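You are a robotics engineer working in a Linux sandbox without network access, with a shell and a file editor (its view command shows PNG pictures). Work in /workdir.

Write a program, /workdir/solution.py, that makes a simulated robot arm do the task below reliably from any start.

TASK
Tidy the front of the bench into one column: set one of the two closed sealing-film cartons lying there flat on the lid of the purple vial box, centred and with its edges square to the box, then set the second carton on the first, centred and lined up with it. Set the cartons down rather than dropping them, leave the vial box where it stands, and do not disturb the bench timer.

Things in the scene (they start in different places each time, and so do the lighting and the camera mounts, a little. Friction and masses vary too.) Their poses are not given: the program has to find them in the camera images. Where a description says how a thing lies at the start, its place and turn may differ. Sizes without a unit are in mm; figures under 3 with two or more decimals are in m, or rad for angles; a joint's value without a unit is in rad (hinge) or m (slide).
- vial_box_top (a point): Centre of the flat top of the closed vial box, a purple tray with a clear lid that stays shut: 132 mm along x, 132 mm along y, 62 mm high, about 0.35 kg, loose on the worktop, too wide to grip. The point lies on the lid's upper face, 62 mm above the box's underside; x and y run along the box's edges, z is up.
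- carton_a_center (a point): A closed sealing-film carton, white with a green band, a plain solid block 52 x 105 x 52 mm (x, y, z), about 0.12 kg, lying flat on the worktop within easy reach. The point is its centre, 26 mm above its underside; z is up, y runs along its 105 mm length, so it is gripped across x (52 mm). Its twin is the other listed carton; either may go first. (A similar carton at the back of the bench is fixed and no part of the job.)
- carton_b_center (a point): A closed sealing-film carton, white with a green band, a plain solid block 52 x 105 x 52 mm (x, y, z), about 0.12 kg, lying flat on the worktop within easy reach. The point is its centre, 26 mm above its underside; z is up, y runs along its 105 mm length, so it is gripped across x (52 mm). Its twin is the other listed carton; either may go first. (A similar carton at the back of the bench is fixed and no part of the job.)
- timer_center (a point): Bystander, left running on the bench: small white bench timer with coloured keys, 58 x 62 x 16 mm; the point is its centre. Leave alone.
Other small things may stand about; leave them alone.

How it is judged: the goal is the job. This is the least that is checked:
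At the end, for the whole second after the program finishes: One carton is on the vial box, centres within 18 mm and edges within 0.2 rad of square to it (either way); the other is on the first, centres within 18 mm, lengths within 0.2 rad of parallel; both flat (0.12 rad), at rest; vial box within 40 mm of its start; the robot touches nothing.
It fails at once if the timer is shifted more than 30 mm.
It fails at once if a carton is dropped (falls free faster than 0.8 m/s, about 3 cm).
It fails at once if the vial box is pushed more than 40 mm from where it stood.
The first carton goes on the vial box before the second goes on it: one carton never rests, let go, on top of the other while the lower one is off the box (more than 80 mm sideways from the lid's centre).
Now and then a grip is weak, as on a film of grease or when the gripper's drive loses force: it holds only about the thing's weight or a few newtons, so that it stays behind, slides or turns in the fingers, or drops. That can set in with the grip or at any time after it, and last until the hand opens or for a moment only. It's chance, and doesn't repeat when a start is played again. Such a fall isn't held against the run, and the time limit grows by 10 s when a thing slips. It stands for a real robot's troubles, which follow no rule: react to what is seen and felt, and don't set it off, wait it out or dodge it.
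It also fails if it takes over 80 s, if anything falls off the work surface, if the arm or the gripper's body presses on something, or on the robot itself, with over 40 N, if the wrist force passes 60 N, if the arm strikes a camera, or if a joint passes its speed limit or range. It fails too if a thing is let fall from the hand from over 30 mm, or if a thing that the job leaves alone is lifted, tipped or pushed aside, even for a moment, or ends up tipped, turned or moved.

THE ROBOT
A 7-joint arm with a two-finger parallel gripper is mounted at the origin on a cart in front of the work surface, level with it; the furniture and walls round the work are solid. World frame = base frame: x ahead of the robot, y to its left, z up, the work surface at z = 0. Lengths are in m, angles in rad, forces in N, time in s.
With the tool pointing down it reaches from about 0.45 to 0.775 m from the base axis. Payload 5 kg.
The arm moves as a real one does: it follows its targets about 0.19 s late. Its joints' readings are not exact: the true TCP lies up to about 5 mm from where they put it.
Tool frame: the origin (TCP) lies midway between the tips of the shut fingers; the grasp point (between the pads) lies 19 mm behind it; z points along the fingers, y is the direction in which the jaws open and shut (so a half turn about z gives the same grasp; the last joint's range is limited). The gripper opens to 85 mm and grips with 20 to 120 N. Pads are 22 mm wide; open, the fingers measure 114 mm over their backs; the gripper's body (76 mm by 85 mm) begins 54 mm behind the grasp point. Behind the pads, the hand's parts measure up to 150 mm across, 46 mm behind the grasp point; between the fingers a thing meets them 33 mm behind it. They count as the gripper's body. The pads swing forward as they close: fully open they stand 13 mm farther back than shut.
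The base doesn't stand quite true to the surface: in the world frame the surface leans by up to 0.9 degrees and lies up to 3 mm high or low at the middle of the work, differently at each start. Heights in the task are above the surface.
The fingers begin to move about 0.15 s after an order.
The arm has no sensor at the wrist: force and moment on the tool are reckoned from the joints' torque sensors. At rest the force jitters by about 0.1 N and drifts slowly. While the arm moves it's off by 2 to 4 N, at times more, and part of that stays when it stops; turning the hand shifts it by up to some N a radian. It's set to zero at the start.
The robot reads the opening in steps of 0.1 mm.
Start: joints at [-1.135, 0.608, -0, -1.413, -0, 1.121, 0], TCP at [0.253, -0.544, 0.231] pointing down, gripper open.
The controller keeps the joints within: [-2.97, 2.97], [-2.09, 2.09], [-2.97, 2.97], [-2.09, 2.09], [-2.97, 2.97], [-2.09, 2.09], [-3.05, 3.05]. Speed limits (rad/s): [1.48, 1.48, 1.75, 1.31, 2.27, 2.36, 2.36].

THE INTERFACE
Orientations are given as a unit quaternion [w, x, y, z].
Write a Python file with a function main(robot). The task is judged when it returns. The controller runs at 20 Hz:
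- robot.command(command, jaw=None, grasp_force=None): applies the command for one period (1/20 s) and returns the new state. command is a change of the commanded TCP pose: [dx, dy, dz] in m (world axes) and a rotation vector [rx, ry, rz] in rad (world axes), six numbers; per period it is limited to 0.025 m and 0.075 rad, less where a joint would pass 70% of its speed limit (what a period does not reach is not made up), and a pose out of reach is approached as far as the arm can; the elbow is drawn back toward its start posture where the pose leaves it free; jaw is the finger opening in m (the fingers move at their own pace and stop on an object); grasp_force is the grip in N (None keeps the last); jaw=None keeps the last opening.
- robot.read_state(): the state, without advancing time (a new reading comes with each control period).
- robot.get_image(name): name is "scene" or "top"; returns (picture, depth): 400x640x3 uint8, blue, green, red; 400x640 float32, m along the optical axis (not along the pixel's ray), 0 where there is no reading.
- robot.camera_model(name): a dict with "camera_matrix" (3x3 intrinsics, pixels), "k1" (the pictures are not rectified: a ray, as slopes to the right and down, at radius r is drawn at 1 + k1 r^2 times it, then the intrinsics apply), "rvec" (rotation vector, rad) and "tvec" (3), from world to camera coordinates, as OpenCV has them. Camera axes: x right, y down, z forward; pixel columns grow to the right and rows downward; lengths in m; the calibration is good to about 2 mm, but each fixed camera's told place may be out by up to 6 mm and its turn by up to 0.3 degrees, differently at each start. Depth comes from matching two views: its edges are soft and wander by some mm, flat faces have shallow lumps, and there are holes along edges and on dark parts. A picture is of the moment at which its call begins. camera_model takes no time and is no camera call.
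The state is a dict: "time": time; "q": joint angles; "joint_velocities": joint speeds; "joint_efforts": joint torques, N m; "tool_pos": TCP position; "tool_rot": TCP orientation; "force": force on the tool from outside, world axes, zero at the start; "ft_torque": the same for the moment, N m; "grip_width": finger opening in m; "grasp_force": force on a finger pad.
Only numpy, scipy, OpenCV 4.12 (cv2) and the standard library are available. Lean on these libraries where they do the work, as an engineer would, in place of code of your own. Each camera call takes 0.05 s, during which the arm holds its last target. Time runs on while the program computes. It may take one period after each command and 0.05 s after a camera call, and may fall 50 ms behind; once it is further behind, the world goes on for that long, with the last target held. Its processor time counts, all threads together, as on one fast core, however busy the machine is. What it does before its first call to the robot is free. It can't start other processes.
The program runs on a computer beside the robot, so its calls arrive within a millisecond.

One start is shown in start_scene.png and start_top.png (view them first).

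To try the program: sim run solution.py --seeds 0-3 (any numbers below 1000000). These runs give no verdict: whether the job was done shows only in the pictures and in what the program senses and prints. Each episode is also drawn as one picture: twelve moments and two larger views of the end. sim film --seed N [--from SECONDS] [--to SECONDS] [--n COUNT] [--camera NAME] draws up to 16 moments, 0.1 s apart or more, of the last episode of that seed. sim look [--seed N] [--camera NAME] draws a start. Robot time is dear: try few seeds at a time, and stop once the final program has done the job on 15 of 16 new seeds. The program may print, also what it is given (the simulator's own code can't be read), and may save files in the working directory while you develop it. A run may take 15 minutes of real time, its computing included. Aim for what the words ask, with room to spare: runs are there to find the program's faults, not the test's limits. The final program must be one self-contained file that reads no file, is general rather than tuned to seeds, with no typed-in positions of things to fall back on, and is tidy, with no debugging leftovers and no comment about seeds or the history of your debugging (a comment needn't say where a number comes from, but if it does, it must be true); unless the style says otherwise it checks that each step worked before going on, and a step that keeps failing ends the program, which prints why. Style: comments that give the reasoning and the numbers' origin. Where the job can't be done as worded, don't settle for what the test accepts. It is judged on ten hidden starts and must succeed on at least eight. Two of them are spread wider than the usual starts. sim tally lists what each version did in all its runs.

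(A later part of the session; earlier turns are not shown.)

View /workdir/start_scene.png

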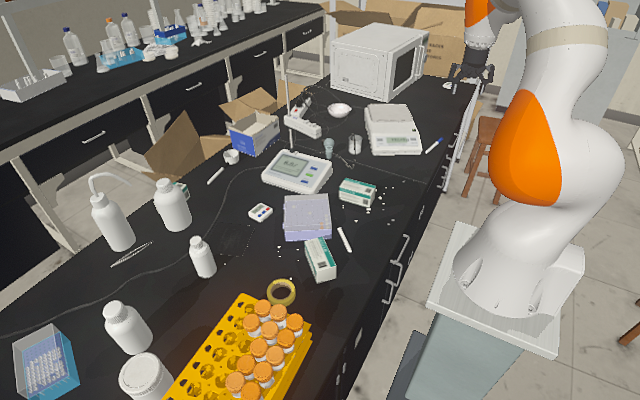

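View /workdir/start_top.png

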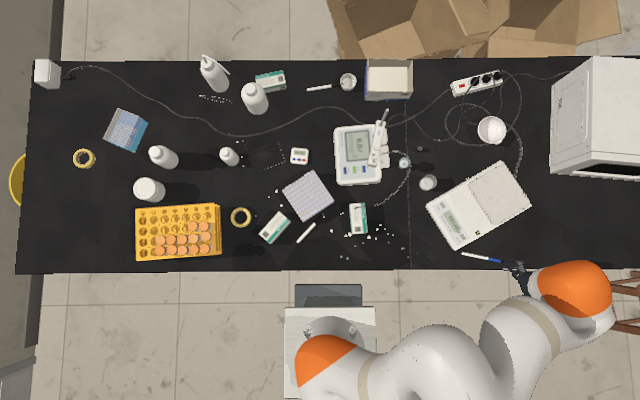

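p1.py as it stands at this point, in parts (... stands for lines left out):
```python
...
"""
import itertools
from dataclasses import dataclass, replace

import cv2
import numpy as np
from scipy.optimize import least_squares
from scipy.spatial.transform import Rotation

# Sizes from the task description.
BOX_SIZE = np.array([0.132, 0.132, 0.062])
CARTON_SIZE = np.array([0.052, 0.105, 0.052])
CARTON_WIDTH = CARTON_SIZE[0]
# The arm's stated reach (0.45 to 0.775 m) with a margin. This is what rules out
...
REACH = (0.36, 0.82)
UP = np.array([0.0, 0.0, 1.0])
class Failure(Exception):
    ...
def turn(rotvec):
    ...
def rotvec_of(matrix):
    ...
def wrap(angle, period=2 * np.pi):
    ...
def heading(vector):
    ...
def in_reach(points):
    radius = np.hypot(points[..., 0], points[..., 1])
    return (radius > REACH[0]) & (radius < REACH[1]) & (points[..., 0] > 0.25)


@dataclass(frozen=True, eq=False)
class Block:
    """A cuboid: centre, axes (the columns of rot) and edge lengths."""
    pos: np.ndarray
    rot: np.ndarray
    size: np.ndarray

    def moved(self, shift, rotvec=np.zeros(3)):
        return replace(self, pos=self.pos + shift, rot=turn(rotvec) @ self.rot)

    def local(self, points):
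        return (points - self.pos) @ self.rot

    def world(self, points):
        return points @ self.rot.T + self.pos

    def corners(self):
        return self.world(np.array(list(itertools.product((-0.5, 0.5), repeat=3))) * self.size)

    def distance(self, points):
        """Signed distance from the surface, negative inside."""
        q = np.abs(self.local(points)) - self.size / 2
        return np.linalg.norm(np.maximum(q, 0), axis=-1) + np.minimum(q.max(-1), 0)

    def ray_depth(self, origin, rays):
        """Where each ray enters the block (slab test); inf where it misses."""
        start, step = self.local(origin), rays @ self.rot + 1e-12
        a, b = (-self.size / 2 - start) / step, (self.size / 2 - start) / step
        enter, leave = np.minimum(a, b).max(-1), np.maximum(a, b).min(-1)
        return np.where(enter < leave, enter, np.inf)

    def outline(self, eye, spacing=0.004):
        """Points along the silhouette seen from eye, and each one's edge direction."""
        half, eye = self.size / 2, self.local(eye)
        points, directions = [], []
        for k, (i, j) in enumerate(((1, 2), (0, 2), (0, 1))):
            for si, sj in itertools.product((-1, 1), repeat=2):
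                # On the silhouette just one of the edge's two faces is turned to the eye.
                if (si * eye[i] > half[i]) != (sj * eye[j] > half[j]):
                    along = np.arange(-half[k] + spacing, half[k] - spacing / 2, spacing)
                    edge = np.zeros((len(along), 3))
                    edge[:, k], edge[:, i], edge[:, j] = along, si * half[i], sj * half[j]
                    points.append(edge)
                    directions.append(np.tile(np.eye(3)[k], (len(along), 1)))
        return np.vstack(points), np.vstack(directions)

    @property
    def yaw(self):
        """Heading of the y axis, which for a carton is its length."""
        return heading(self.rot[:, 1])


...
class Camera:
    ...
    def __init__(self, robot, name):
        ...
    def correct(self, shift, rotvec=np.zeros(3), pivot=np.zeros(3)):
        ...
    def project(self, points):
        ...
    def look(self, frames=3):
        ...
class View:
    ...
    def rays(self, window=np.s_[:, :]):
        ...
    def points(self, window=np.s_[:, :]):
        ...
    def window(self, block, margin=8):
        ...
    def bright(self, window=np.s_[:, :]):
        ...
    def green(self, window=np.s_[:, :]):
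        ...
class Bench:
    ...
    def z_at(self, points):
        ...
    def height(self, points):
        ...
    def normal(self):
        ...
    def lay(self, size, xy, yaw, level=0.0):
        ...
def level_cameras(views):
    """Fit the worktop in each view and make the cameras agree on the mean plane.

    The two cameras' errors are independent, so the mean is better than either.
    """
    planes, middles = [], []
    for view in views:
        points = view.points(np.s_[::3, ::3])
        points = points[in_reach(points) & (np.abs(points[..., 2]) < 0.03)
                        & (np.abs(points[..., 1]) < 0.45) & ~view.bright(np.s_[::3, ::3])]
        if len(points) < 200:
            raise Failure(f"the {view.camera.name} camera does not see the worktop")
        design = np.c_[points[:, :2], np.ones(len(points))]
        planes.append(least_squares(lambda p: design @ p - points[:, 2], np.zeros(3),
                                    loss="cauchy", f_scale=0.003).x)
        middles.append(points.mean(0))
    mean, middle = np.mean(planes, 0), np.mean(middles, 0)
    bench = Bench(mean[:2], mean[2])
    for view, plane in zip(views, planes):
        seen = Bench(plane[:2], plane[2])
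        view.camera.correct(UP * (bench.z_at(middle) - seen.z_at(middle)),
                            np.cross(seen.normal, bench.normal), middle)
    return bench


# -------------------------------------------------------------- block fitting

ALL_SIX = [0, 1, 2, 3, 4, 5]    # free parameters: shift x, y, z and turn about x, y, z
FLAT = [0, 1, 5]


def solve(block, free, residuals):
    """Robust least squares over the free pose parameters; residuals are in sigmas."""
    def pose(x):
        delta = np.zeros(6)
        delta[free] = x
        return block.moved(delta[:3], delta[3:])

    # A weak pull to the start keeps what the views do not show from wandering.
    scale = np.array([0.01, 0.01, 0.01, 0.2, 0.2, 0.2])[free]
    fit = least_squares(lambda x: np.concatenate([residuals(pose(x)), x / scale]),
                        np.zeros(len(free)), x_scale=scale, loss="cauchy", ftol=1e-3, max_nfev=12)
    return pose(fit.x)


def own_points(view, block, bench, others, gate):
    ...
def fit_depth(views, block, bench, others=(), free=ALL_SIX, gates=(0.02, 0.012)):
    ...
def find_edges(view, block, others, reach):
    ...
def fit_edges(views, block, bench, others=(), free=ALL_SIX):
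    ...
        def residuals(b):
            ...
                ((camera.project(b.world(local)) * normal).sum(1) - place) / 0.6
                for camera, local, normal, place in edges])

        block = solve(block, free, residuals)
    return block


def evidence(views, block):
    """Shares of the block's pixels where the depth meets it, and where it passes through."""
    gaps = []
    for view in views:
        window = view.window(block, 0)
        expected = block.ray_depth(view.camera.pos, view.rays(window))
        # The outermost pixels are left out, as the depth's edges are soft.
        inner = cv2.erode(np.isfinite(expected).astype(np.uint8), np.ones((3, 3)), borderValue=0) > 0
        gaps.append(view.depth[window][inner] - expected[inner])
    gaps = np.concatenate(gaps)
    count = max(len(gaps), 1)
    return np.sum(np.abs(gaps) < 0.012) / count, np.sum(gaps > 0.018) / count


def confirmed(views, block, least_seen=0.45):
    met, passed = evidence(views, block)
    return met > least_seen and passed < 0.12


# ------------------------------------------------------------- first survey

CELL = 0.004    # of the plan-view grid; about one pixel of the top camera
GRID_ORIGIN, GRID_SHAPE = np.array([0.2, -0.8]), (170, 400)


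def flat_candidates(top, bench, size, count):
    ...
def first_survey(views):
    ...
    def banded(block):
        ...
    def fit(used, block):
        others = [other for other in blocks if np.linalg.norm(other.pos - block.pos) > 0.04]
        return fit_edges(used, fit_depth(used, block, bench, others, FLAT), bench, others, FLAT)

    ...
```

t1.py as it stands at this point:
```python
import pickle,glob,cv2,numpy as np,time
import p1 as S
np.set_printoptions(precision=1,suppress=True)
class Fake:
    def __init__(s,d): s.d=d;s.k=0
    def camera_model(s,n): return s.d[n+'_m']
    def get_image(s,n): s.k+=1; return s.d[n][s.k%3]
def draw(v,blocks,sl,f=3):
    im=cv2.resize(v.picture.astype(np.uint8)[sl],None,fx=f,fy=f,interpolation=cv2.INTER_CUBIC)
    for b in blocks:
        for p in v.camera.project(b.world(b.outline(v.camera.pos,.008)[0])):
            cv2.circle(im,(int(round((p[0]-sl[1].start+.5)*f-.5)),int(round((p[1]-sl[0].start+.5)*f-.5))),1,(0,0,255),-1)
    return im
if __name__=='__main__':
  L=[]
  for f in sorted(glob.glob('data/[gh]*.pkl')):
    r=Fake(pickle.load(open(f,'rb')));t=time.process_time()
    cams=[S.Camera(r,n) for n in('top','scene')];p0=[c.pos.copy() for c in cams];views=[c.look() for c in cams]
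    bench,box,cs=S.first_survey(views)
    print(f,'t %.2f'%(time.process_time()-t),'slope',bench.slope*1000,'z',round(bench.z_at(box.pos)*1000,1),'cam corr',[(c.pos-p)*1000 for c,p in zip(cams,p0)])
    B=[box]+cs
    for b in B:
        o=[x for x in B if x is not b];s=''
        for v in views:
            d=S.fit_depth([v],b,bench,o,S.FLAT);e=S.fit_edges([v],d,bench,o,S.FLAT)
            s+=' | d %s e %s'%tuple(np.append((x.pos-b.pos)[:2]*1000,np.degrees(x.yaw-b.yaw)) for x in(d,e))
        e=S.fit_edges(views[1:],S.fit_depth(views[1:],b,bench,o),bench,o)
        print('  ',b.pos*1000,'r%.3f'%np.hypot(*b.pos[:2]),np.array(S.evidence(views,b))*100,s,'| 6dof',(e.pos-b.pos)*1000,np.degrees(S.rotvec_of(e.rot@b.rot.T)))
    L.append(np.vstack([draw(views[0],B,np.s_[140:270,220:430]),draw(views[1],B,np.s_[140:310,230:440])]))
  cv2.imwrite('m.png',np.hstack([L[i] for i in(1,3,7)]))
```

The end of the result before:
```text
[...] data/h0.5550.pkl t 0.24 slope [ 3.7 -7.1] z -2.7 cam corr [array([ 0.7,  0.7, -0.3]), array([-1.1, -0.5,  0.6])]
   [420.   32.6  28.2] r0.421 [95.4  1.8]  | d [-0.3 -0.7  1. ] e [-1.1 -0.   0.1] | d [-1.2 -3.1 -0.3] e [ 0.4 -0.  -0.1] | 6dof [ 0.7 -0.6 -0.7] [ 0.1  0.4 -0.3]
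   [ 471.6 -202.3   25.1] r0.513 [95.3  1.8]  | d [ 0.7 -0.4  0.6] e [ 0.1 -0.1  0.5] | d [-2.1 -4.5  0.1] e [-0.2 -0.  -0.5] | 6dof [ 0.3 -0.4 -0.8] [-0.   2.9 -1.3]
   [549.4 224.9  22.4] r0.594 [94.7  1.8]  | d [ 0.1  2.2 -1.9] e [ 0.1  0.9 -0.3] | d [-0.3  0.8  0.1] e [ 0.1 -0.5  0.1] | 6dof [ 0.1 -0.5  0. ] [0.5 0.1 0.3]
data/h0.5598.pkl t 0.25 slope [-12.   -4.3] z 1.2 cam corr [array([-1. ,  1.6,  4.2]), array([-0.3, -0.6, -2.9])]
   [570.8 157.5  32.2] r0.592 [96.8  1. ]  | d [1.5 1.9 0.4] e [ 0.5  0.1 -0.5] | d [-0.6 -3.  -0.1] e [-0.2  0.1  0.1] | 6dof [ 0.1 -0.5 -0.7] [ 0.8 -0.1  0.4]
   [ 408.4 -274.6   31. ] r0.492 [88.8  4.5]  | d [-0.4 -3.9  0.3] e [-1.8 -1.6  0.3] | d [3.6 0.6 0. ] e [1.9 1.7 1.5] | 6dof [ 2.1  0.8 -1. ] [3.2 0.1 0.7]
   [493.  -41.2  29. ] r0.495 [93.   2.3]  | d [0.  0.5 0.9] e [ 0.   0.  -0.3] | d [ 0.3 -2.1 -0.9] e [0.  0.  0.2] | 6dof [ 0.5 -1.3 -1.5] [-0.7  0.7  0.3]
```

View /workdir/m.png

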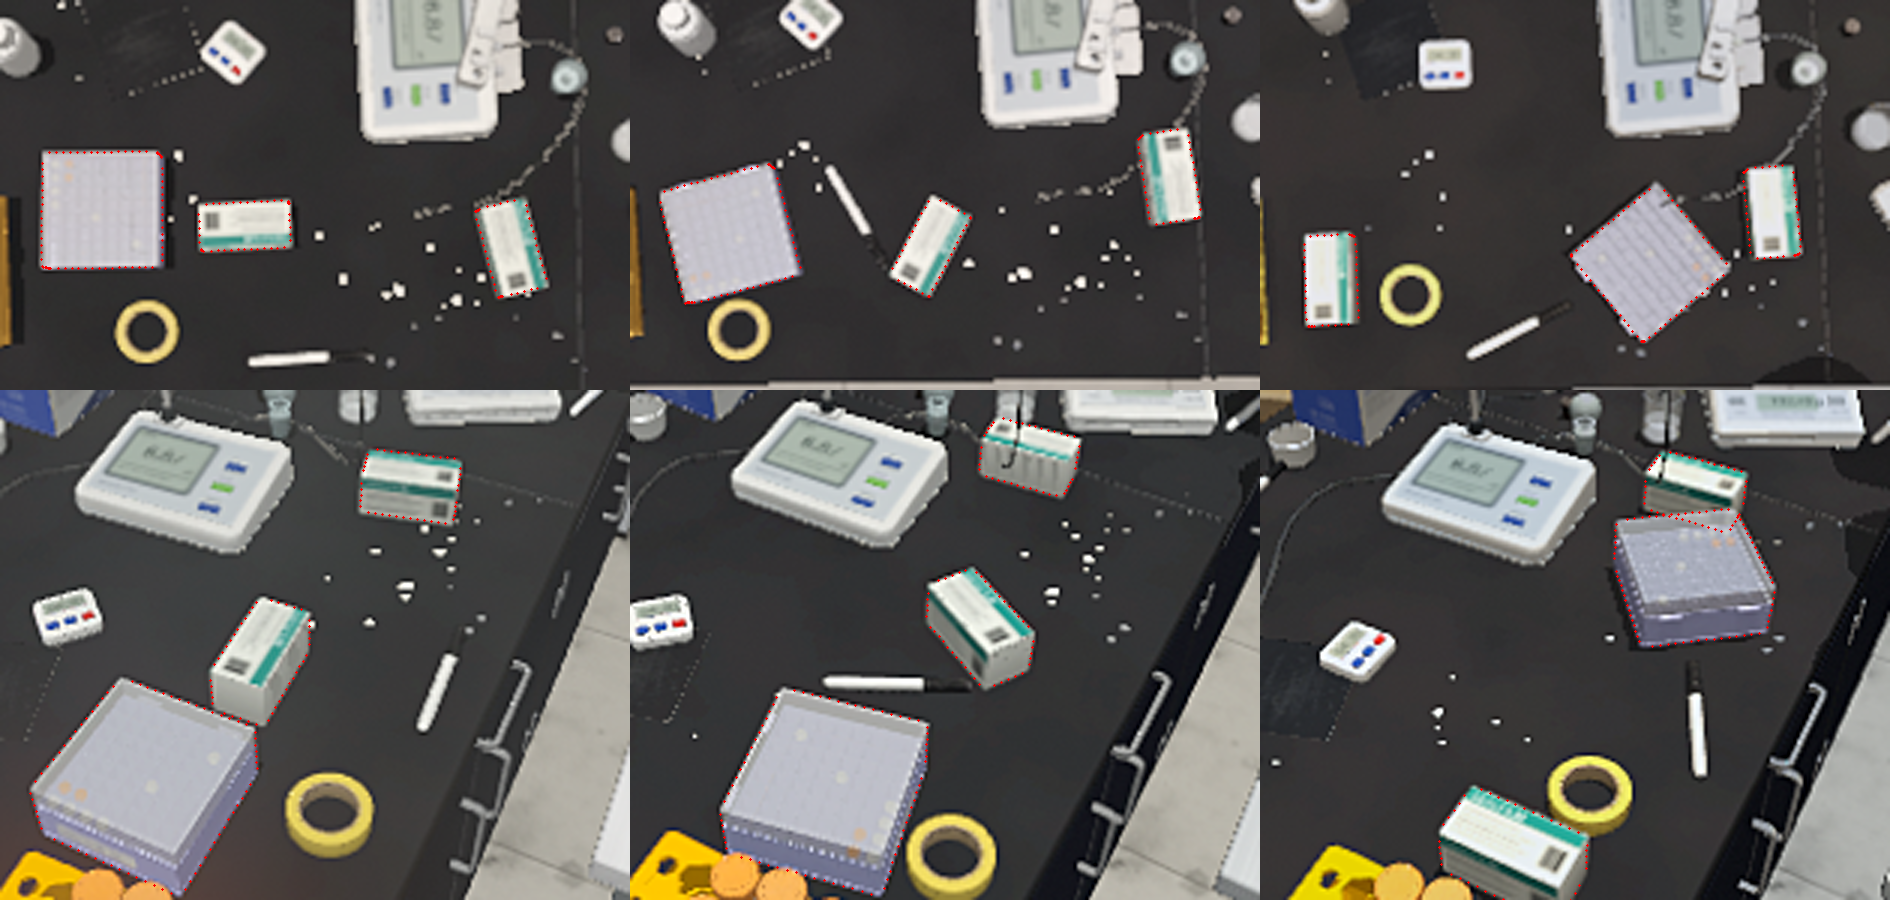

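```bash
cd /workdir; python3 - <<'E'
s=open('p1.py').read()
def rep(a,b):
    global s
    assert s.count(a)==1,a
    s=s.replace(a,b)
rep("from scipy.spatial.transform","from scipy.spatial import cKDTree\nfrom scipy.spatial.transform")
rep("> 85\n","> 70\n")
rep("""& (np.abs(points[..., 1]) < 0.45) & ~view.bright(np.s_[::3, ::3])]""","""& (np.abs(points[..., 1]) < 0.45)]""")
rep("""ALL_SIX = [0, 1, 2, 3, 4, 5]    # free parameters: shift x, y, z and turn about x, y, z
FLAT = [0, 1, 5]
""","""# The motions a fit is free to use, one per row, as (shift, rotation vector).
ALL_SIX = np.eye(6)
FLAT = ALL_SIX[[0, 1, 5]]
""")
rep("""        delta = np.zeros(6)
        delta[free] = x
""","""        delta = x @ free
""")
rep("scale = np.array([0.01, 0.01, 0.01, 0.2, 0.2, 0.2])[free]","scale = np.where(free[:, :3].any(1), 0.01, 0.2)")
rep('''def evidence(views, block):
    """Shares of the block's pixels where the depth meets it, and where it passes through."""
''','''def fit_block(views, block, bench, others=(), free=ALL_SIX):
    return fit_edges(views, fit_depth(views, block, bench, others, free), bench, others, free)


def evidence(views, block, others=()):
    """Shares of the block's visible pixels where the depth meets it, and passes through it."""
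''')
rep("""        expected = block.ray_depth(view.camera.pos, view.rays(window))
""","""        rays = view.rays(window)
        expected = block.ray_depth(view.camera.pos, rays)
        for other in others:
            expected[other.ray_depth(view.camera.pos, rays) < expected] = np.inf
""")
rep("""def confirmed(views, block, least_seen=0.45):
    met, passed = evidence(views, block)
    return met > least_seen and passed < 0.12
""","""def confirmed(views, block, others=()):
    met, passed = evidence(views, block, others)
    return met > 0.5 and passed < 0.1


def best_fit(views, starts, bench, others, free=ALL_SIX):
    \"\"\"Fit from several starting poses and refine the one the depth supports best.\"\"\"
    def score(block):
        met, passed = evidence(views, block, others)
        return met - passed

    fits = [fit_depth(views, start, bench, others, free, (0.04, 0.02, 0.012)) for start in starts]
    return fit_block(views, max(fits, key=score), bench, others, free)
""")
rep("return fit_edges(used, fit_depth(used, block, bench, others, FLAT), bench, others, FLAT)","return fit_block(used, block, bench, others, FLAT)")
rep("# ------------------------------------------------------------- first survey","# ------------------------------------------------------------ finding things")
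rep('''    @property
    def yaw(self):''','''    def top_points(self):
        """Points over the whole block, close enough to stand for it as an obstacle."""
        axes = [np.linspace(-edge / 2, edge / 2, int(edge / 0.008) + 2) for edge in self.size]
        points = self.world(np.stack(np.meshgrid(*axes), -1).reshape(-1, 3))
        return points[self.distance(points + 0.004 * UP) > 0]

    @property
    def yaw(self):''')
rep('''"""Points over the whole block, close enough to stand for it as an obstacle."""''','''"""A grid of points on the upward faces, to stand for the block as an obstacle."""''')
open('p1.py','w').write(s)
E
cat > p2.py <<'E'


def surroundings(top, bench, blocks, hand_pos):
    """Points on top of everything that is to be left alone."""
    points = top.points()
    height = np.nan_to_num(bench.height(points)).astype(np.float32)
    # The robot is no obstacle to itself, nor are the blurred pixels round it.
    near_hand = np.linalg.norm(points[..., :2] - hand_pos[:2], axis=-1) < 0.12
    robot = (height > 0.3) | (near_hand & (points[..., 2] > hand_pos[2] - 0.05))
    keep = cv2.dilate(robot.astype(np.uint8), np.ones((13, 13))) == 0
    # A median takes out speckle and the streak of the meter's hair-thin cable,
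    # which hangs through the space where the cartons lie.
    smooth = cv2.medianBlur(height, 5)
    solid = cv2.morphologyEx(smooth, cv2.MORPH_OPEN, np.ones((5, 5)))
    keep &= (smooth > 0.008) & (height < np.maximum(solid + 0.01, 0.03)) & (height > 0.008)
    points = points[keep & (np.hypot(points[..., 0], points[..., 1]) < REACH[1] + 0.1)
                    & (points[..., 0] > 0.2)]
    for block in blocks:
        points = points[block.distance(points) > 0.014]
    return points


def search_carton(views, bench, known, background):
    """Find a carton, lying any way, as the largest light thing that is new on the bench."""
    top = views[0]
    points = top.points()
    height = bench.height(points)
    mask = top.bright() & in_reach(points) & (height > 0.025) & (height < 0.2)
    fresh = cKDTree(background).query(points[mask])[0] > 0.012
    for block in known:
        fresh &= block.distance(points[mask]) > 0.01
    mask[mask] = fresh
    mask = cv2.morphologyEx(cv2.morphologyEx(mask.astype(np.uint8), cv2.MORPH_CLOSE, np.ones((3, 3))),
                            cv2.MORPH_OPEN, np.ones((5, 5)))
    count, labels, stats, _ = cv2.connectedComponentsWithStats(mask)
    for label in 1 + np.argsort(-stats[1:count, cv2.CC_STAT_AREA])[:3]:
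        blob = points[(labels == label) & np.isfinite(height)]
        middle, peak = blob.mean(0), np.percentile(blob[:, 2], 95)
        yaw = heading(np.linalg.svd(blob[:, :2] - middle[:2], full_matrices=False)[2][0])
        # Flat, leaning either way, rolled onto an edge, or standing on end.
        guesses = [(0, 0, 0), (0, 0.6, 0), (0, -0.6, 0), (0, 0, np.pi / 4),
                   (0, np.pi / 2, 0), (np.pi / 4, np.pi / 2, 0)]
        starts = []
        for extra_yaw, pitch, roll in guesses:
            rot = Rotation.from_euler("ZXY", [yaw + extra_yaw - np.pi / 2, pitch, roll]).as_matrix()
            start = Block(middle, rot, CARTON_SIZE)
            starts.append(start.moved(UP * (peak - start.corners()[:, 2].max())))
        carton = best_fit(views, starts, bench, known)
        if confirmed(views, carton, known):
            return carton
    return None


# ----------------------------------------------------------------- the hand

GRASP_POINT = 0.019     # behind the TCP
# The grasp point goes 14 mm below the carton's top. That covers most of the pads,
# leaves 19 mm to the palm and keeps the tips above tape, pen and timer.
GRASP_DEPTH = 0.014
FULL_OPENING = 0.085
RELEASE_OPENING = 0.072     # 10 mm free on each side of the carton
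GRIP_FORCE = 40.0           # over 30 times the carton's weight


@dataclass(frozen=True, eq=False)
class Pose:
    """A pose of the tool: z along the fingers, y the way the jaws move."""
    pos: np.ndarray
    rot: np.ndarray

    def shifted(self, shift):
        return Pose(self.pos + shift, self.rot)

    def at_height(self, z):
        return self.shifted(UP * (z - self.pos[2]))

    def to_tool(self, block):
        return replace(block, pos=(block.pos - self.pos) @ self.rot, rot=self.rot.T @ block.rot)

    def to_world(self, block):
        return replace(block, pos=self.rot @ block.pos + self.pos, rot=self.rot @ block.rot)

    @property
    def twist(self):
        """About the last joint's angle, which is zero with tool x along the arm's heading."""
        return wrap(heading(self.pos) - heading(self.rot[:, 1]) - np.pi / 2)

    @property
    def wrist_strain(self):
        """How far the wrist, about 0.3 m behind the TCP, is out of its easy range."""
        radius = np.linalg.norm((self.pos - 0.3 * self.rot[:, 2])[:2])
        return max(0.0, 0.42 - radius, radius - 0.76)


def pointing(pos, approach, jaw):
    return Pose(pos, np.column_stack([np.cross(jaw, approach), jaw, approach]))


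def pose_for(held, target):
    """The tool pose that puts the held block (tool frame) at target."""
    rot = target.rot @ held.rot.T
    return Pose(target.pos - rot @ held.pos, rot)


def hand_blocks(pose):
    """Fingers and body of the hand shut on a carton, for what they hide from the cameras."""
    parts = [([0, side * 0.039, -0.04], [0.032, 0.026, 0.08]) for side in (-1, 1)]
    parts.append(([0, 0, -0.125], [0.08, 0.15, 0.13]))
    return [pose.to_world(Block(np.array(pos), np.eye(3), np.array(size))) for pos, size in parts]


def hand_clearance(pose, opening, points):
    """Least sideways gap between the hand and the points, on its way in along the fingers."""
    x, y, z = ((points - pose.pos) @ pose.rot).T
    behind = -z + 0.004     # with 4 mm for the error in heights
    # Half widths from the task's figures: the fingers' backs are 29 mm wider than the
    # opening and the linkage 150 mm across; the arm's wrist follows the gripper's body.
    half_y = np.interp(behind, [0.035, 0.065, 0.16, 0.2], [opening / 2 + 0.0145, 0.075, 0.075, 0.09])
    half_x = np.interp(behind, [0.035, 0.065, 0.073, 0.16, 0.2], [0.012, 0.02, 0.043, 0.043, 0.09])
    dx, dy = np.abs(x) - half_x, np.abs(y) - half_y
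    gap = np.hypot(np.maximum(dx, 0), np.maximum(dy, 0)) + np.minimum(np.maximum(dx, dy), 0)
    # What lies lower than the fingertips passes under them.
    return np.min(gap[behind > 0.004], initial=1.0)


def upright(carton):
    """The same block with its axes renamed so that x is the more level of the short ones."""
    rolls = [carton.rot @ turn([0, k * np.pi / 2, 0]) for k in range(4)]
    return replace(carton, rot=max(rolls, key=lambda rot: rot[2, 2]))


@dataclass
class Grasp:
    pose: Pose
    opening: float
    margin: float       # the position error that it can take without touching anything
    score: float
    carton: Block       # with x along the jaws and z to the side that will end up on top


def plan_grasp(carton, points):
    """The grasp across the carton's width that has the most room round the fingers."""
    points = points[np.linalg.norm(points[:, :2] - carton.pos[:2], axis=1) < 0.35]
    grasps = []
    for roll, flip in itertools.product(range(4), range(2)):
        rot = carton.rot @ turn([0, roll * np.pi / 2, 0]) @ turn([0, 0, flip * np.pi])
        jaw, length, normal = rot.T
        if abs(jaw[2]) > 0.75 or normal[2] < -0.1 or abs(jaw[2]) > max(normal[2], 0.15):
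            continue
        # The hand comes in square to the top face but leans no more than 0.8 rad. A
        # steeper carton is taken by its upper end, and the hand leans the other way
        # by the rest to lay it down.
        pitch = np.arctan2(length[2], normal[2])
        rest = pitch - np.clip(pitch, -0.8, 0.8)
        approach = -(normal * np.cos(rest) + length * np.sin(rest))
        middle = np.clip(0.1 * rest, -0.036, 0.036)
        for shift, rise, opening in itertools.product(
                (0, -0.01, 0.01, -0.02, 0.02, -0.035, 0.035) if rest == 0 else (0,),
                (0, 0.006), (FULL_OPENING, 0.078, 0.072, 0.066, 0.061)):
            point = carton.pos + length * (middle + shift) \
                + normal * (CARTON_SIZE[2] / 2 - GRASP_DEPTH + rise)
            pose = pointing(point + GRASP_POINT * approach, approach, jaw)
            if abs(pose.twist) > 1.75:
                continue
            margin = min((opening - CARTON_WIDTH) / 2, hand_clearance(pose, opening, points))
            # Room beyond 12 mm is not worth an off-centre or shallow grip.
            score = (min(margin, 0.012) + 0.05 * margin - 0.15 * abs(shift) - 0.3 * rise
                     - 0.0005 * abs(pose.twist) - 0.2 * pose.wrist_strain)
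            grasps.append(Grasp(pose, opening, margin, score, replace(carton, rot=rot)))
    return max(grasps, key=lambda grasp: grasp.score)


# ------------------------------------------------------------------ the arm

PERIOD = 0.05
# Peak speeds, chosen to keep the joints under the controller's 70 % cap.
TRAVEL_SPEED, CARRY_SPEED, TURN_SPEED = 0.4, 0.28, 1.3
BUMP_FORCE = 14.0   # well over the 2 to 4 N error in motion, well under the 40 N limit
TOUCH_FORCE = 3.0   # at a slow, steady speed the reading is steady too


class Upset(Exception):
    """A step went wrong in a way that another look and another try may mend."""


def arc(start, goal, share):
    """Points between start and goal that swing round the base and so stay in reach."""
    ends = np.array([[np.hypot(*p[:2]), heading(p), p[2]] for p in (start, goal)])
    radius, angle, z = (ends[0] + np.outer(share, ends[1] - ends[0])).T
    return np.column_stack([radius * np.cos(angle), radius * np.sin(angle), z])


class Arm:
    def __init__(self, robot):
        self.robot = robot
        self.state = robot.read_state()
        self.target = self.pose     # the commanded pose, which the arm follows 0.19 s late
        self.holding = False

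    @property
    def pose(self):
        rot = Rotation.from_quat(self.state["tool_rot"], scalar_first=True).as_matrix()
        return Pose(np.array(self.state["tool_pos"]), rot)

    @property
    def force(self):
        return np.array(self.state["force"])

    def step(self, target=None, jaw=None):
        target = target or self.target
        change = np.r_[target.pos - self.target.pos, rotvec_of(target.rot @ self.target.rot.T)]
        self.state = self.robot.command(change, jaw=jaw, grasp_force=GRIP_FORCE)
        self.target = target

    def settle(self):
        """Wait for the arm to stop, then take where it is as its target.

        The controller drops what a period does not reach, so the sum of the
        commands cannot be trusted for long.
        """
        for count in range(20):
            before = self.pose
            self.step()
            if (count >= 3 and np.linalg.norm(self.pose.pos - before.pos) < 0.0002
                    and np.linalg.norm(rotvec_of(self.pose.rot @ before.rot.T)) < 0.002):
                break
        self.target = self.pose

    def back_off(self, direction, distance):
        """Take back the command that the arm has not yet followed, and a little more."""
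        goal = self.pose.shifted(direction * distance)
        for _ in range(3):
            shift = goal.pos - self.target.pos
            self.step(self.target.shifted(shift * min(1, 0.02 / (np.linalg.norm(shift) + 1e-9))))
        self.settle()

    def move(self, goal, speed, jaw=None, swing=False):
        """Go smoothly to goal, straight or on an arc; stop at a bump or a lost grip."""
        start, force = self.target, self.force
        # The turn about the vertical goes the way that keeps the last joint in its range.
        spin = wrap(heading(goal.pos) - heading(start.pos)) + start.twist - goal.twist
        tilt = rotvec_of(turn(-UP * spin) @ goal.rot @ start.rot.T)
        distance = np.linalg.norm(goal.pos - start.pos)
        angle = max(abs(spin), abs(goal.twist - start.twist), 2 * np.linalg.norm(tilt))
        # A half-cosine peaks at pi / 2 times its mean speed; the last term keeps the
        # acceleration under 1.5 m/s^2.
        duration = np.pi / 2 * max(distance / speed, angle / TURN_SPEED, np.sqrt(2 * distance / 1.5))
        count = int(duration / PERIOD) + 1
        shares = (1 - np.cos(np.pi * np.arange(1, count + 1) / count)) / 2
        path = arc(start.pos, goal.pos, shares) if swing else start.pos + np.outer(shares, goal.pos - start.pos)
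        for share, pos in zip(shares, path):
            self.step(Pose(pos, turn(UP * spin * share) @ turn(tilt * share) @ start.rot), jaw)
            push = self.force - force
            if np.linalg.norm(push) > BUMP_FORCE:
                self.back_off(push / np.linalg.norm(push), 0.004)
                raise Upset(f"the hand met something ({np.linalg.norm(push):.0f} N)")
            self.check_grip()

    def arrive(self, goal, speed, **options):
        """Move, stop, and make up for anything the controller left out."""
        for _ in range(3):
            self.move(goal, speed, **options)
            self.settle()
            if (np.linalg.norm(self.pose.pos - goal.pos) < 0.0015
                    and np.linalg.norm(rotvec_of(self.pose.rot @ goal.rot.T)) < 0.02):
                return
        if np.linalg.norm(self.pose.pos - goal.pos) > 0.005:
            raise Upset("the arm cannot reach the pose")

    def check_grip(self):
        if self.holding and self.state["grip_width"] < CARTON_WIDTH - 0.008:
            self.holding = False
            self.settle()
            raise Upset("the carton slipped out of the fingers")

    def set_jaw(self, opening):
        """Work the fingers and wait until they stop; they start 0.15 s after the order."""
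        widths = []
        for _ in range(50):
            self.step(jaw=opening)
            widths.append(self.state["grip_width"])
            if len(widths) > 6 and np.ptp(widths[-3:]) < 0.00025:
                break
        return widths[-1]

    def touch_down(self, most):
        """Lower slowly until the load is borne, by `most` at the most; tell if it was felt."""
        lowest, forces = self.pose.pos[2] - most, []
        while self.target.pos[2] > lowest:
            self.step(self.target.shifted(-UP * 0.012 * PERIOD))
            self.check_grip()
            forces.append(self.force[2])
            # The reading's error changes as the motion starts, so the baseline is the
            # recent past and not the reading at rest.
            if len(forces) > 6 and forces[-1] - np.median(forces[5:][-8:]) > TOUCH_FORCE \
                    or forces[-1] - forces[0] > BUMP_FORCE:
                self.back_off(UP, 0.0)
                return True
        self.settle()
        return False


# ------------------------------------------------------------------ the job

# The arm waits here, swung to its right, while the cameras look at the bench.
LOOKOUT_HEADING, LOOKOUT_RADIUS = -0.8, 0.47
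HEADROOM = 0.03     # over whatever is passed; a carton that slides in the grip still clears
# Offset and angle within which a carton counts as in place: well inside the task's 18 mm
# and 0.2 rad, but over what the cameras can tell apart. The second pair is for when
# mending would take the column apart or run out of time.
NEAT, FAIR = (0.006, 0.07), (0.012, 0.14)
LATE = 60.0         # a round takes about 15 s of the 80 allowed
MOST_ROUNDS = 7


class Job:
    def __init__(self, robot):
        self.arm = Arm(robot)
        self.cameras = [Camera(robot, "top"), Camera(robot, "scene")]
        views = [camera.look() for camera in self.cameras]
        self.bench, self.box, self.cartons = first_survey(views)
        self.clutter = surroundings(views[0], self.bench, [self.box] + self.cartons, self.arm.pose.pos)
        # Arm position minus camera position of one and the same point; learnt from the
        # carton in the hand.
        self.bias = np.zeros(3)

    # Seeing

    def obstacles(self, without=None):
        """Everything to keep clear of, as points in the arm's frame."""
        blocks = [self.box] + [c for i, c in enumerate(self.cartons) if i != without]
        return np.vstack([self.clutter] + [block.top_points() for block in blocks]) + self.bias

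    def tier(self, carton):
        """0, 1 or 2 for lying flat at the height of worktop, lid or first carton; else None."""
        if upright(carton).rot[:, 2] @ self.bench.normal > np.cos(0.1):
            for tier in range(3):
                if abs(self.bench.height(carton.pos) - CARTON_SIZE[2] / 2 - self.level(tier)) < 0.004:
                    return tier
        return None

    @staticmethod
    def level(tier):
        return (0.0, BOX_SIZE[2], BOX_SIZE[2] + CARTON_SIZE[2])[tier]

    def survey(self):
        """Look again at the box and both cartons, starting from where they should be."""
        views = [camera.look() for camera in self.cameras]
        self.box = fit_block(views, self.box, self.bench, self.cartons, FLAT)
        found = {}
        # The higher one first, as it may hide the other.
        for i in sorted(range(2), key=lambda i: -self.cartons[i].pos[2]):
            others = [self.box, self.cartons[1 - i]]
            carton = fit_block(views, self.cartons[i], self.bench, others)
            if confirmed(views, carton, [self.box, *found.values()]):
                found[i] = self.cartons[i] = carton
        for i in set(range(2)) - set(found):
            carton = search_carton(views, self.bench, [self.box, *found.values()], self.clutter)
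            if carton is None:
                raise Failure("a carton is nowhere to be seen within reach")
            found[i] = self.cartons[i] = carton
        # Knowing that a carton lies flat makes the rest of its pose more exact.
        for i, carton in found.items():
            tier = self.tier(carton)
            if tier is not None:
                flat = self.bench.lay(CARTON_SIZE, carton.pos, carton.yaw, self.level(tier))
                self.cartons[i] = fit_edges(views, flat, self.bench, [self.box, self.cartons[1 - i]], FLAT)

    def see_held(self, index, held):
        """The carton's pose in the tool frame as the side camera sees it now."""
        views, pose = [self.cameras[1].look(2)], self.arm.pose
        seen_pose, jaw = pose.shifted(-self.bias), pose.rot[:, 1]
        others = hand_blocks(seen_pose) + [self.box, self.cartons[1 - index]]
        # Between flat pads the carton can only slide, or turn about the jaws' axis.
        free = np.vstack([ALL_SIX[:3], np.r_[0, 0, 0, jaw]])
        expected = seen_pose.to_world(held)
        carton = fit_block(views, expected, self.bench, others, free)
        if not confirmed(views, carton, others):
            starts = [expected.moved(-UP * 0.012, jaw * angle) for angle in np.arange(-1.2, 1.7, 0.4)]
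            carton = best_fit(views, starts, self.bench, others, free)
        self.arm.step()
        self.arm.check_grip()
        if not confirmed(views, carton, others):
            print("The held carton is not seen well; going by the grasp as planned.")
            return held
        # The jaws centre the carton, so any offset across them is the cameras' error.
        self.bias = self.bias - jaw * ((carton.pos - seen_pose.pos) @ jaw)
        now = pose.to_tool(carton.moved(self.bias))
        # One camera tells the tilt to about 0.04 rad; less than twice that is no slip.
        if np.linalg.norm(rotvec_of(now.rot @ held.rot.T)) < 0.08:
            now = replace(now, rot=held.rot)
        return now

    # Moving

    def travel_height(self, goal, held=None, without=None):
        """The lowest TCP height at which hand and load clear everything on the way to goal."""
        start, points = self.arm.pose, self.obstacles(without)
        aside = cKDTree(arc(start.pos, goal.pos, np.linspace(0, 1, 40))[:, :2]).query(points[:, :2])[0]
        hang = 0.0
        if held is not None:
            hang = max(pose.pos[2] - pose.to_world(held).corners()[:, 2].min() for pose in (start, goal))
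        # Fingers and carton sweep 75 mm round the TCP; the hand's wider parts begin 50 mm
        # above it, and a leaning hand reaches farther out.
        lean = max(np.linalg.norm(pose.rot[:2, 2]) for pose in (start, goal))
        low = np.max(points[aside < 0.075, 2], initial=0.0) + hang
        high = np.max(points[aside < 0.1 + 0.2 * lean, 2], initial=0.0) - 0.05
        return max(low, high) + HEADROOM

    def travel(self, goal, jaw=None):
        """Take the empty hand up, over everything, and to goal or above it."""
        arm = self.arm
        height = max(self.travel_height(goal), goal.pos[2])
        if arm.pose.pos[2] < height:
            arm.move(arm.target.at_height(height), TRAVEL_SPEED)
        arm.arrive(goal.at_height(max(height, arm.target.pos[2]) if jaw is None else height),
                   TRAVEL_SPEED, jaw=jaw, swing=True)

    def stand_aside(self):
        outward = np.array([np.cos(LOOKOUT_HEADING), np.sin(LOOKOUT_HEADING), 0.0])
        self.travel(pointing(outward * LOOKOUT_RADIUS + UP * 0.2, -UP, np.cross(outward, UP)))

    def grasp_for(self, index):
        return plan_grasp(self.cartons[index].moved(self.bias), self.obstacles(index))

    def pick(self, index):
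        """Grip a carton; returns its pose in the tool frame."""
        arm, grasp = self.arm, self.grasp_for(index)
        if grasp.margin < 0:
            raise Failure("there is no room for the fingers beside the carton")
        approach = grasp.pose.rot[:, 2]
        above = grasp.pose.shifted(-0.05 * approach)
        self.travel(above, jaw=grasp.opening)
        arm.move(above, CARRY_SPEED)
        arm.arrive(grasp.pose, 0.08)
        width = arm.set_jaw(0.0)
        if abs(width - CARTON_WIDTH) > 0.005:
            raise Upset(f"the fingers closed to {width * 1000:.0f} mm, not on a carton's width")
        arm.holding = True
        return arm.pose.to_tool(grasp.carton)

    def placing(self, index, held, xy, yaws, level):
        """Of the allowed headings, the carton pose that is easiest and roomiest to set down in."""
        points, now = self.obstacles(index), self.arm.pose

        def cost(target):
            pose = pose_for(held, target.moved(self.bias))
            room = min(hand_clearance(pose, RELEASE_OPENING, points), 0.015)
            return (abs(pose.twist - now.twist) + 10 * max(0.0, abs(pose.twist) - 2.4)
                    - 200 * room + 50 * pose.wrist_strain)

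        return min((self.bench.lay(CARTON_SIZE, xy, yaw, level) for yaw in yaws), key=cost)

    def free_spot(self, index, held):
        """The nearest place on the worktop with room for the carton and the fingers."""
        points, now = self.obstacles(index) - self.bias, self.arm.pose.to_world(held)
        tree = cKDTree(points[:, :2])
        yaw = heading(now.rot[:, 0]) + np.pi / 2
        offsets = np.mgrid[-15:16, -15:16].reshape(2, -1).T * 0.02
        # Only the strip that the work began in is known to be worktop.
        edge = min(block.pos[0] for block in [self.box] + self.cartons)
        for offset in offsets[np.argsort(np.linalg.norm(offsets, axis=1))]:
            spot = self.bench.lay(CARTON_SIZE, now.pos[:2] - self.bias[:2] + offset, yaw)
            pose = pose_for(held, spot)
            near = points[tree.query_ball_point(spot.pos[:2], 0.1)]
            flat = np.c_[near[:, :2], np.full(len(near), spot.pos[2])]
            if (spot.pos[0] > edge - 0.01 and pose.wrist_strain == 0
                    and np.min(spot.distance(flat), initial=1.0) > 0.015
                    and hand_clearance(pose, FULL_OPENING, points) > 0.008):
                return spot
        raise Upset("there is no free spot for the carton")

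    def carry(self, index, held, target):
        """Lift the carton and bring it over target; returns how it then lies in the hand."""
        arm, goal = self.arm, pose_for(held, target.moved(self.bias))
        height = max(self.travel_height(goal, held, index), goal.pos[2] + HEADROOM)
        if height > arm.pose.pos[2] + 0.005:
            arm.move(arm.target.at_height(height), CARRY_SPEED)
        arm.arrive(goal.at_height(height), CARRY_SPEED, swing=True)
        return self.see_held(index, held)

    def set_down(self, index, held, target):
        """From above target: line up, lower by feel, and let go."""
        arm = self.arm
        self.cartons[index] = target
        # The slow part starts 9 mm up, more than the heights can be out. If nothing is
        # felt by 7 mm past the mark, the carton is down and sliding up in a weak grip.
        arm.arrive(pose_for(held, target.moved(self.bias)).shifted(UP * 0.009), 0.12)
        if not arm.touch_down(0.016):
            print("No touch was felt on setting down; the next look will tell.")
        self.let_go()

    def let_go(self):
        arm = self.arm
        arm.holding = False
        if arm.set_jaw(max(RELEASE_OPENING, arm.state["grip_width"])) < RELEASE_OPENING - 0.005:
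            raise Failure("the fingers do not open")
        arm.move(arm.target.shifted(-0.04 * arm.target.rot[:, 2]), CARRY_SPEED)

    def transfer(self, index, onto):
        """Move a carton onto the box or the other carton, or (None) to the worktop."""
        arm = self.arm
        planned = self.pick(index)
        arm.arrive(arm.target.shifted(UP * 0.035), 0.15)
        held = self.see_held(index, planned)
        # A carton that has slid or turned, or that was taken by its end, cannot be
        # trusted over the column: lay it down and take it afresh in the next round.
        # Here it has slid when it is over 12 mm out, more than the cameras' error.
        askew = abs(held.rot[2, 1]) > 0.25 or np.linalg.norm((held.pos - planned.pos)[[0, 2]]) > 0.012
        if askew:
            print("The carton sits askew in the hand; laying it down to grip it again.")
        if askew or onto is None:
            target = self.free_spot(index, held)
        else:
            on_box = onto is self.box
            yaws = onto.yaw + np.arange(0, 2 * np.pi - 0.1, np.pi / 2 if on_box else np.pi)
            target = self.placing(index, held, onto.pos, yaws, self.level(1 if on_box else 2))
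        self.set_down(index, self.carry(index, held, target), target)

    def recover(self, index):
        """Get the hand empty and clear after an upset, without letting a carton fall."""
        arm = self.arm
        if arm.holding:
            try:
                arm.touch_down(arm.pose.pos[2])
                self.cartons[index] = self.cartons[index]
            except Upset as upset:
                print(f"Also: {upset}.")
        if arm.state["grip_width"] > CARTON_WIDTH / 2:
            self.let_go()

    # Deciding

    def misfit(self, carton, support):
        """Offset and angle between a carton and what it should sit square on."""
        period = np.pi / 2 if support is self.box else np.pi
        return (np.linalg.norm(support.local(carton.pos)[:2]),
                abs(wrap(carton.yaw - support.yaw, period)))

    def sits_on(self, carton, support, limits):
        tier = 1 if support is self.box else 2
        return self.tier(carton) == tier and np.all(np.less(self.misfit(carton, support), limits))

    def next_move(self):
        """Which carton goes onto what; None when the column is finished."""
        limits = NEAT if self.arm.state["time"] < LATE else FAIR
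        low, high = sorted(range(2), key=lambda i: self.cartons[i].pos[2])
        lower, upper = self.cartons[low], self.cartons[high]
        if self.sits_on(lower, self.box, FAIR) and upper.pos[2] > lower.pos[2] + 0.015:
            return None if self.sits_on(upper, lower, limits) else (high, lower)
        # Whatever is over the lid is either the column's foot or in its way.
        over_lid = [i for i in (high, low) if np.min(self.box.distance(self.cartons[i].world(
            np.outer([-0.5, 0, 0.5], [0, CARTON_SIZE[1], 0])))) < 0.04
            and self.cartons[i].corners()[:, 2].max() > self.box.pos[2] + 0.05]
        if len(over_lid) == 2:
            foot = [i for i in over_lid if self.sits_on(self.cartons[i], self.box, FAIR)]
            return (1 - foot[0], self.cartons[foot[0]]) if foot else (high, None)
        for i in range(2):
            if self.sits_on(self.cartons[i], self.box, limits):
                return 1 - i, self.cartons[i]
        if over_lid:
            return over_lid[0], self.box
        # The roomier carton goes first: the cameras' error is known for the tighter one.
        return max(range(2), key=lambda i: self.grasp_for(i).score), self.box

    def run(self):
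        for _ in range(MOST_ROUNDS):
            move = self.next_move()
            if move is None:
                break
            try:
                self.transfer(*move)
            except Upset as upset:
                print(f"At {self.arm.state['time']:.1f} s {upset}; looking again.")
                self.recover(move[0])
            self.stand_aside()
            self.survey()
        if self.next_move() is not None:
            raise Failure(f"the column is still not right after {MOST_ROUNDS} rounds")
        lower, upper = sorted(self.cartons, key=lambda carton: carton.pos[2])
        for name, carton, support in (("lower", lower, self.box), ("upper", upper, lower)):
            offset, angle = self.misfit(carton, support)
            print(f"The {name} carton is seen {offset * 1000:.1f} mm and {angle:.3f} rad off.")


def main(robot):
    try:
        Job(robot).run()
    except (Failure, Upset) as reason:
        print(f"Stopped: {reason}.")
E
cat > dbg.py <<'E'


# ---- development wrapper
import pickle
np.set_printoptions(precision=1, suppress=True, linewidth=200)
class Rec:
    def __init__(s, r): s.r=r; s.log=[]; s.imgs=[]; s.marks=[]
    def command(s,*a,**k):
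        st=s.r.command(*a,**k); s.log.append((dict(st),np.array(a[0]),k)); return st
    def read_state(s): return s.r.read_state()
    def camera_model(s,n): return s.r.camera_model(n)
    def get_image(s,n): return s.r.get_image(n)
REC=None
def _fmt(x):
    if isinstance(x,Block): return 'B(%s %s)'%(x.pos*1000,np.degrees(Rotation.from_matrix(x.rot).as_euler('ZXY')))
    if isinstance(x,Grasp): return 'G(%s open %.0f margin %.1f)'%(x.pose.pos*1000,x.opening*1000,x.margin*1000)
    if isinstance(x,(tuple,list)): return ' '.join(_fmt(y) for y in x)
    return str(x)
def _wrap(cls,name,extra=None):
    f=getattr(cls,name)
    def g(self,*a,**k):
        r=f(self,*a,**k)
        print('%.1f'%REC.read_state()['time'],name,_fmt(r) if r is not None else '',extra(self) if extra else '')
        return r
    setattr(cls,name,g)
_look=Camera.look
def look(self,*a):
    v=_look(self,*a); REC.imgs.append(dict(t=REC.read_state()['time'],name=self.name,pic=v.picture.astype(np.uint8),depth=v.depth.astype(np.float32),pos=self.pos.copy(),rot=self.rot.copy(),state=REC.read_state())); return v
Camera.look=look
_ev=evidence
EV=[]
def confirmed(views,block,others=(),_c=confirmed):
    e=_ev(views,block,others);EV.append('%.2f/%.2f'%e);REC.marks.append((len(REC.imgs),len(views),block.pos,block.rot,block.size));return _c(views,block,others)
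def _pop():
    s=' '.join(EV);EV.clear();return 'ev '+s
_wrap(Job,'__init__',lambda j:_fmt([j.box]+j.cartons)+_pop())
_wrap(Job,'survey',lambda j:_fmt([j.box]+j.cartons)+_pop())
_wrap(Job,'see_held',lambda j:'bias %s '%(j.bias*1000)+_pop())
_wrap(Job,'grasp_for')
_wrap(Job,'pick',lambda j:'w %.1f f %.1f'%(j.arm.state['grip_width']*1000,j.arm.state['grasp_force']))
_wrap(Arm,'touch_down',lambda a:'%s F %s'%(a.pose.pos*1000,a.force))
_main=main
def main(robot):
    global REC
    REC=Rec(robot)
    try: _main(REC)
    finally:
        m={n:robot.camera_model(n) for n in('top','scene')}
        f='data/r%.5f.pkl'%m['top']['tvec'][1]
        pickle.dump(dict(log=REC.log,imgs=REC.imgs,marks=REC.marks,m=m),open(f,'wb'));print(f)
E
cat p1.py p2.py > solution.py; cat solution.py dbg.py > dev.py
cat > t2.py <<'E'
import pickle,glob,cv2,numpy as np,time
import solution as S
from t1 import Fake,draw
Fake.read_state=lambda s:s.d['state']
L=[]
for f in sorted(glob.glob('data/[gh]*.pkl')):
    r=Fake(pickle.load(open(f,'rb')));t=time.process_time()
    j=S.Job(r);m=j.next_move();print(f,'%.2f'%(time.process_time()-t),len(j.clutter),m[0],'twist0 %.2f'%j.arm.pose.twist)
    for i in range(2):
        g=j.grasp_for(i);print('   ',g.carton.local(g.pose.pos)*1000,g.opening,'%.4f tw %.2f'%(g.margin,g.pose.twist),'h %.3f'%j.travel_height(g.pose))
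    im=np.zeros((260,480,3),np.uint8);P=j.obstacles();P=P[np.argsort(P[:,2])]
    col=cv2.applyColorMap(np.clip(P[:,2]/.15*255,0,255).astype(np.uint8)[:,None],cv2.COLORMAP_TURBO)[:,0]
    for p,c in zip(P,col): cv2.circle(im,(int(240-p[1]*400),int(260-(p[0]-.25)*400)),1,c.tolist(),-1)
    L.append(im)
L.append(L[0]*0);cv2.imwrite('m.png',np.vstack([np.hstack(L[i:i+4]) for i in range(0,12,4)]))
E
OMP_NUM_THREADS=1 python3 t2.py
```

View /workdir/m.png

```text
data/g0_871.pkl 0.32 14540 1 twist0 -0.00
    [ 0.  0. -7.] 0.085 0.0165 tw -1.42 h 0.088
    [-0. -0. -7.] 0.085 0.0165 tw -0.50 h 0.196
data/g1_870.pkl 0.32 14498 1 twist0 0.00
    [-0.  0. -1.] 0.085 0.0165 tw -0.67 h 0.091
    [ 0. -0. -7.] 0.085 0.0165 tw -1.40 h 0.093
data/h0.5335.pkl 0.29 14748 1 twist0 0.00
    [ 0. -0. -7.] 0.085 0.0165 tw -0.98 h 0.078
    [-0. -0. -7.] 0.085 0.0165 tw -0.78 h 0.085
data/h0.5353.pkl 0.30 14135 1 twist0 0.00
    [-0. -0. -1.] 0.085 0.0165 tw -0.57 h 0.100
    [-0.  0. -7.] 0.085 0.0165 tw 0.58 h 0.098
data/h0.5354.pkl 0.29 13735 1 twist0 -0.00
    [-0.  0. -7.] 0.085 0.0165 tw 0.64 h 0.109
    [ 0. -0. -7.] 0.085 0.0165 tw -0.30 h 0.236
data/h0.5396.pkl 0.30 14225 0 twist0 -0.00
    [-0. -0. -7.] 0.085 0.0165 tw 0.16 h 0.090
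    [-0. -0. -7.] 0.085 0.0165 tw -0.29 h 0.084
data/h0.5398.pkl 0.30 13957 0 twist0 -0.00
    [-0. -0. -7.] 0.085 0.0165 tw -0.38 h 0.091
    [ 0. -0. -7.] 0.085 0.0165 tw 0.46 h 0.096
data/h0.5452.pkl 0.30 13848 0 twist0 -0.00
    [-0.  0. -7.] 0.085 0.0165 tw -0.49 h 0.091
    [ 0.  0. -1.] 0.085 0.0146 tw 0.59 h 0.175
data/h0.5485.pkl 0.30 14298 1 twist0 0.00
    [-0.  0. -7.] 0.085 0.0165 tw -1.43 h 0.096
    [-0. -0. -7.] 0.085 0.0165 tw -0.18 h 0.227
data/h0.5550.pkl 0.31 14906 1 twist0 0.00
    [-0.  0. -7.] 0.085 0.0165 tw -1.55 h 0.097
    [ 0.  0. -7.] 0.085 0.0165 tw -1.19 h 0.229
data/h0.5598.pkl 0.30 14881 0 twist0 -0.00
    [-0. -0. -7.] 0.085 0.0165 tw -0.19 h 0.100
    [-0.  0. -7.] 0.085 0.0165 tw 0.81 h 0.105
```

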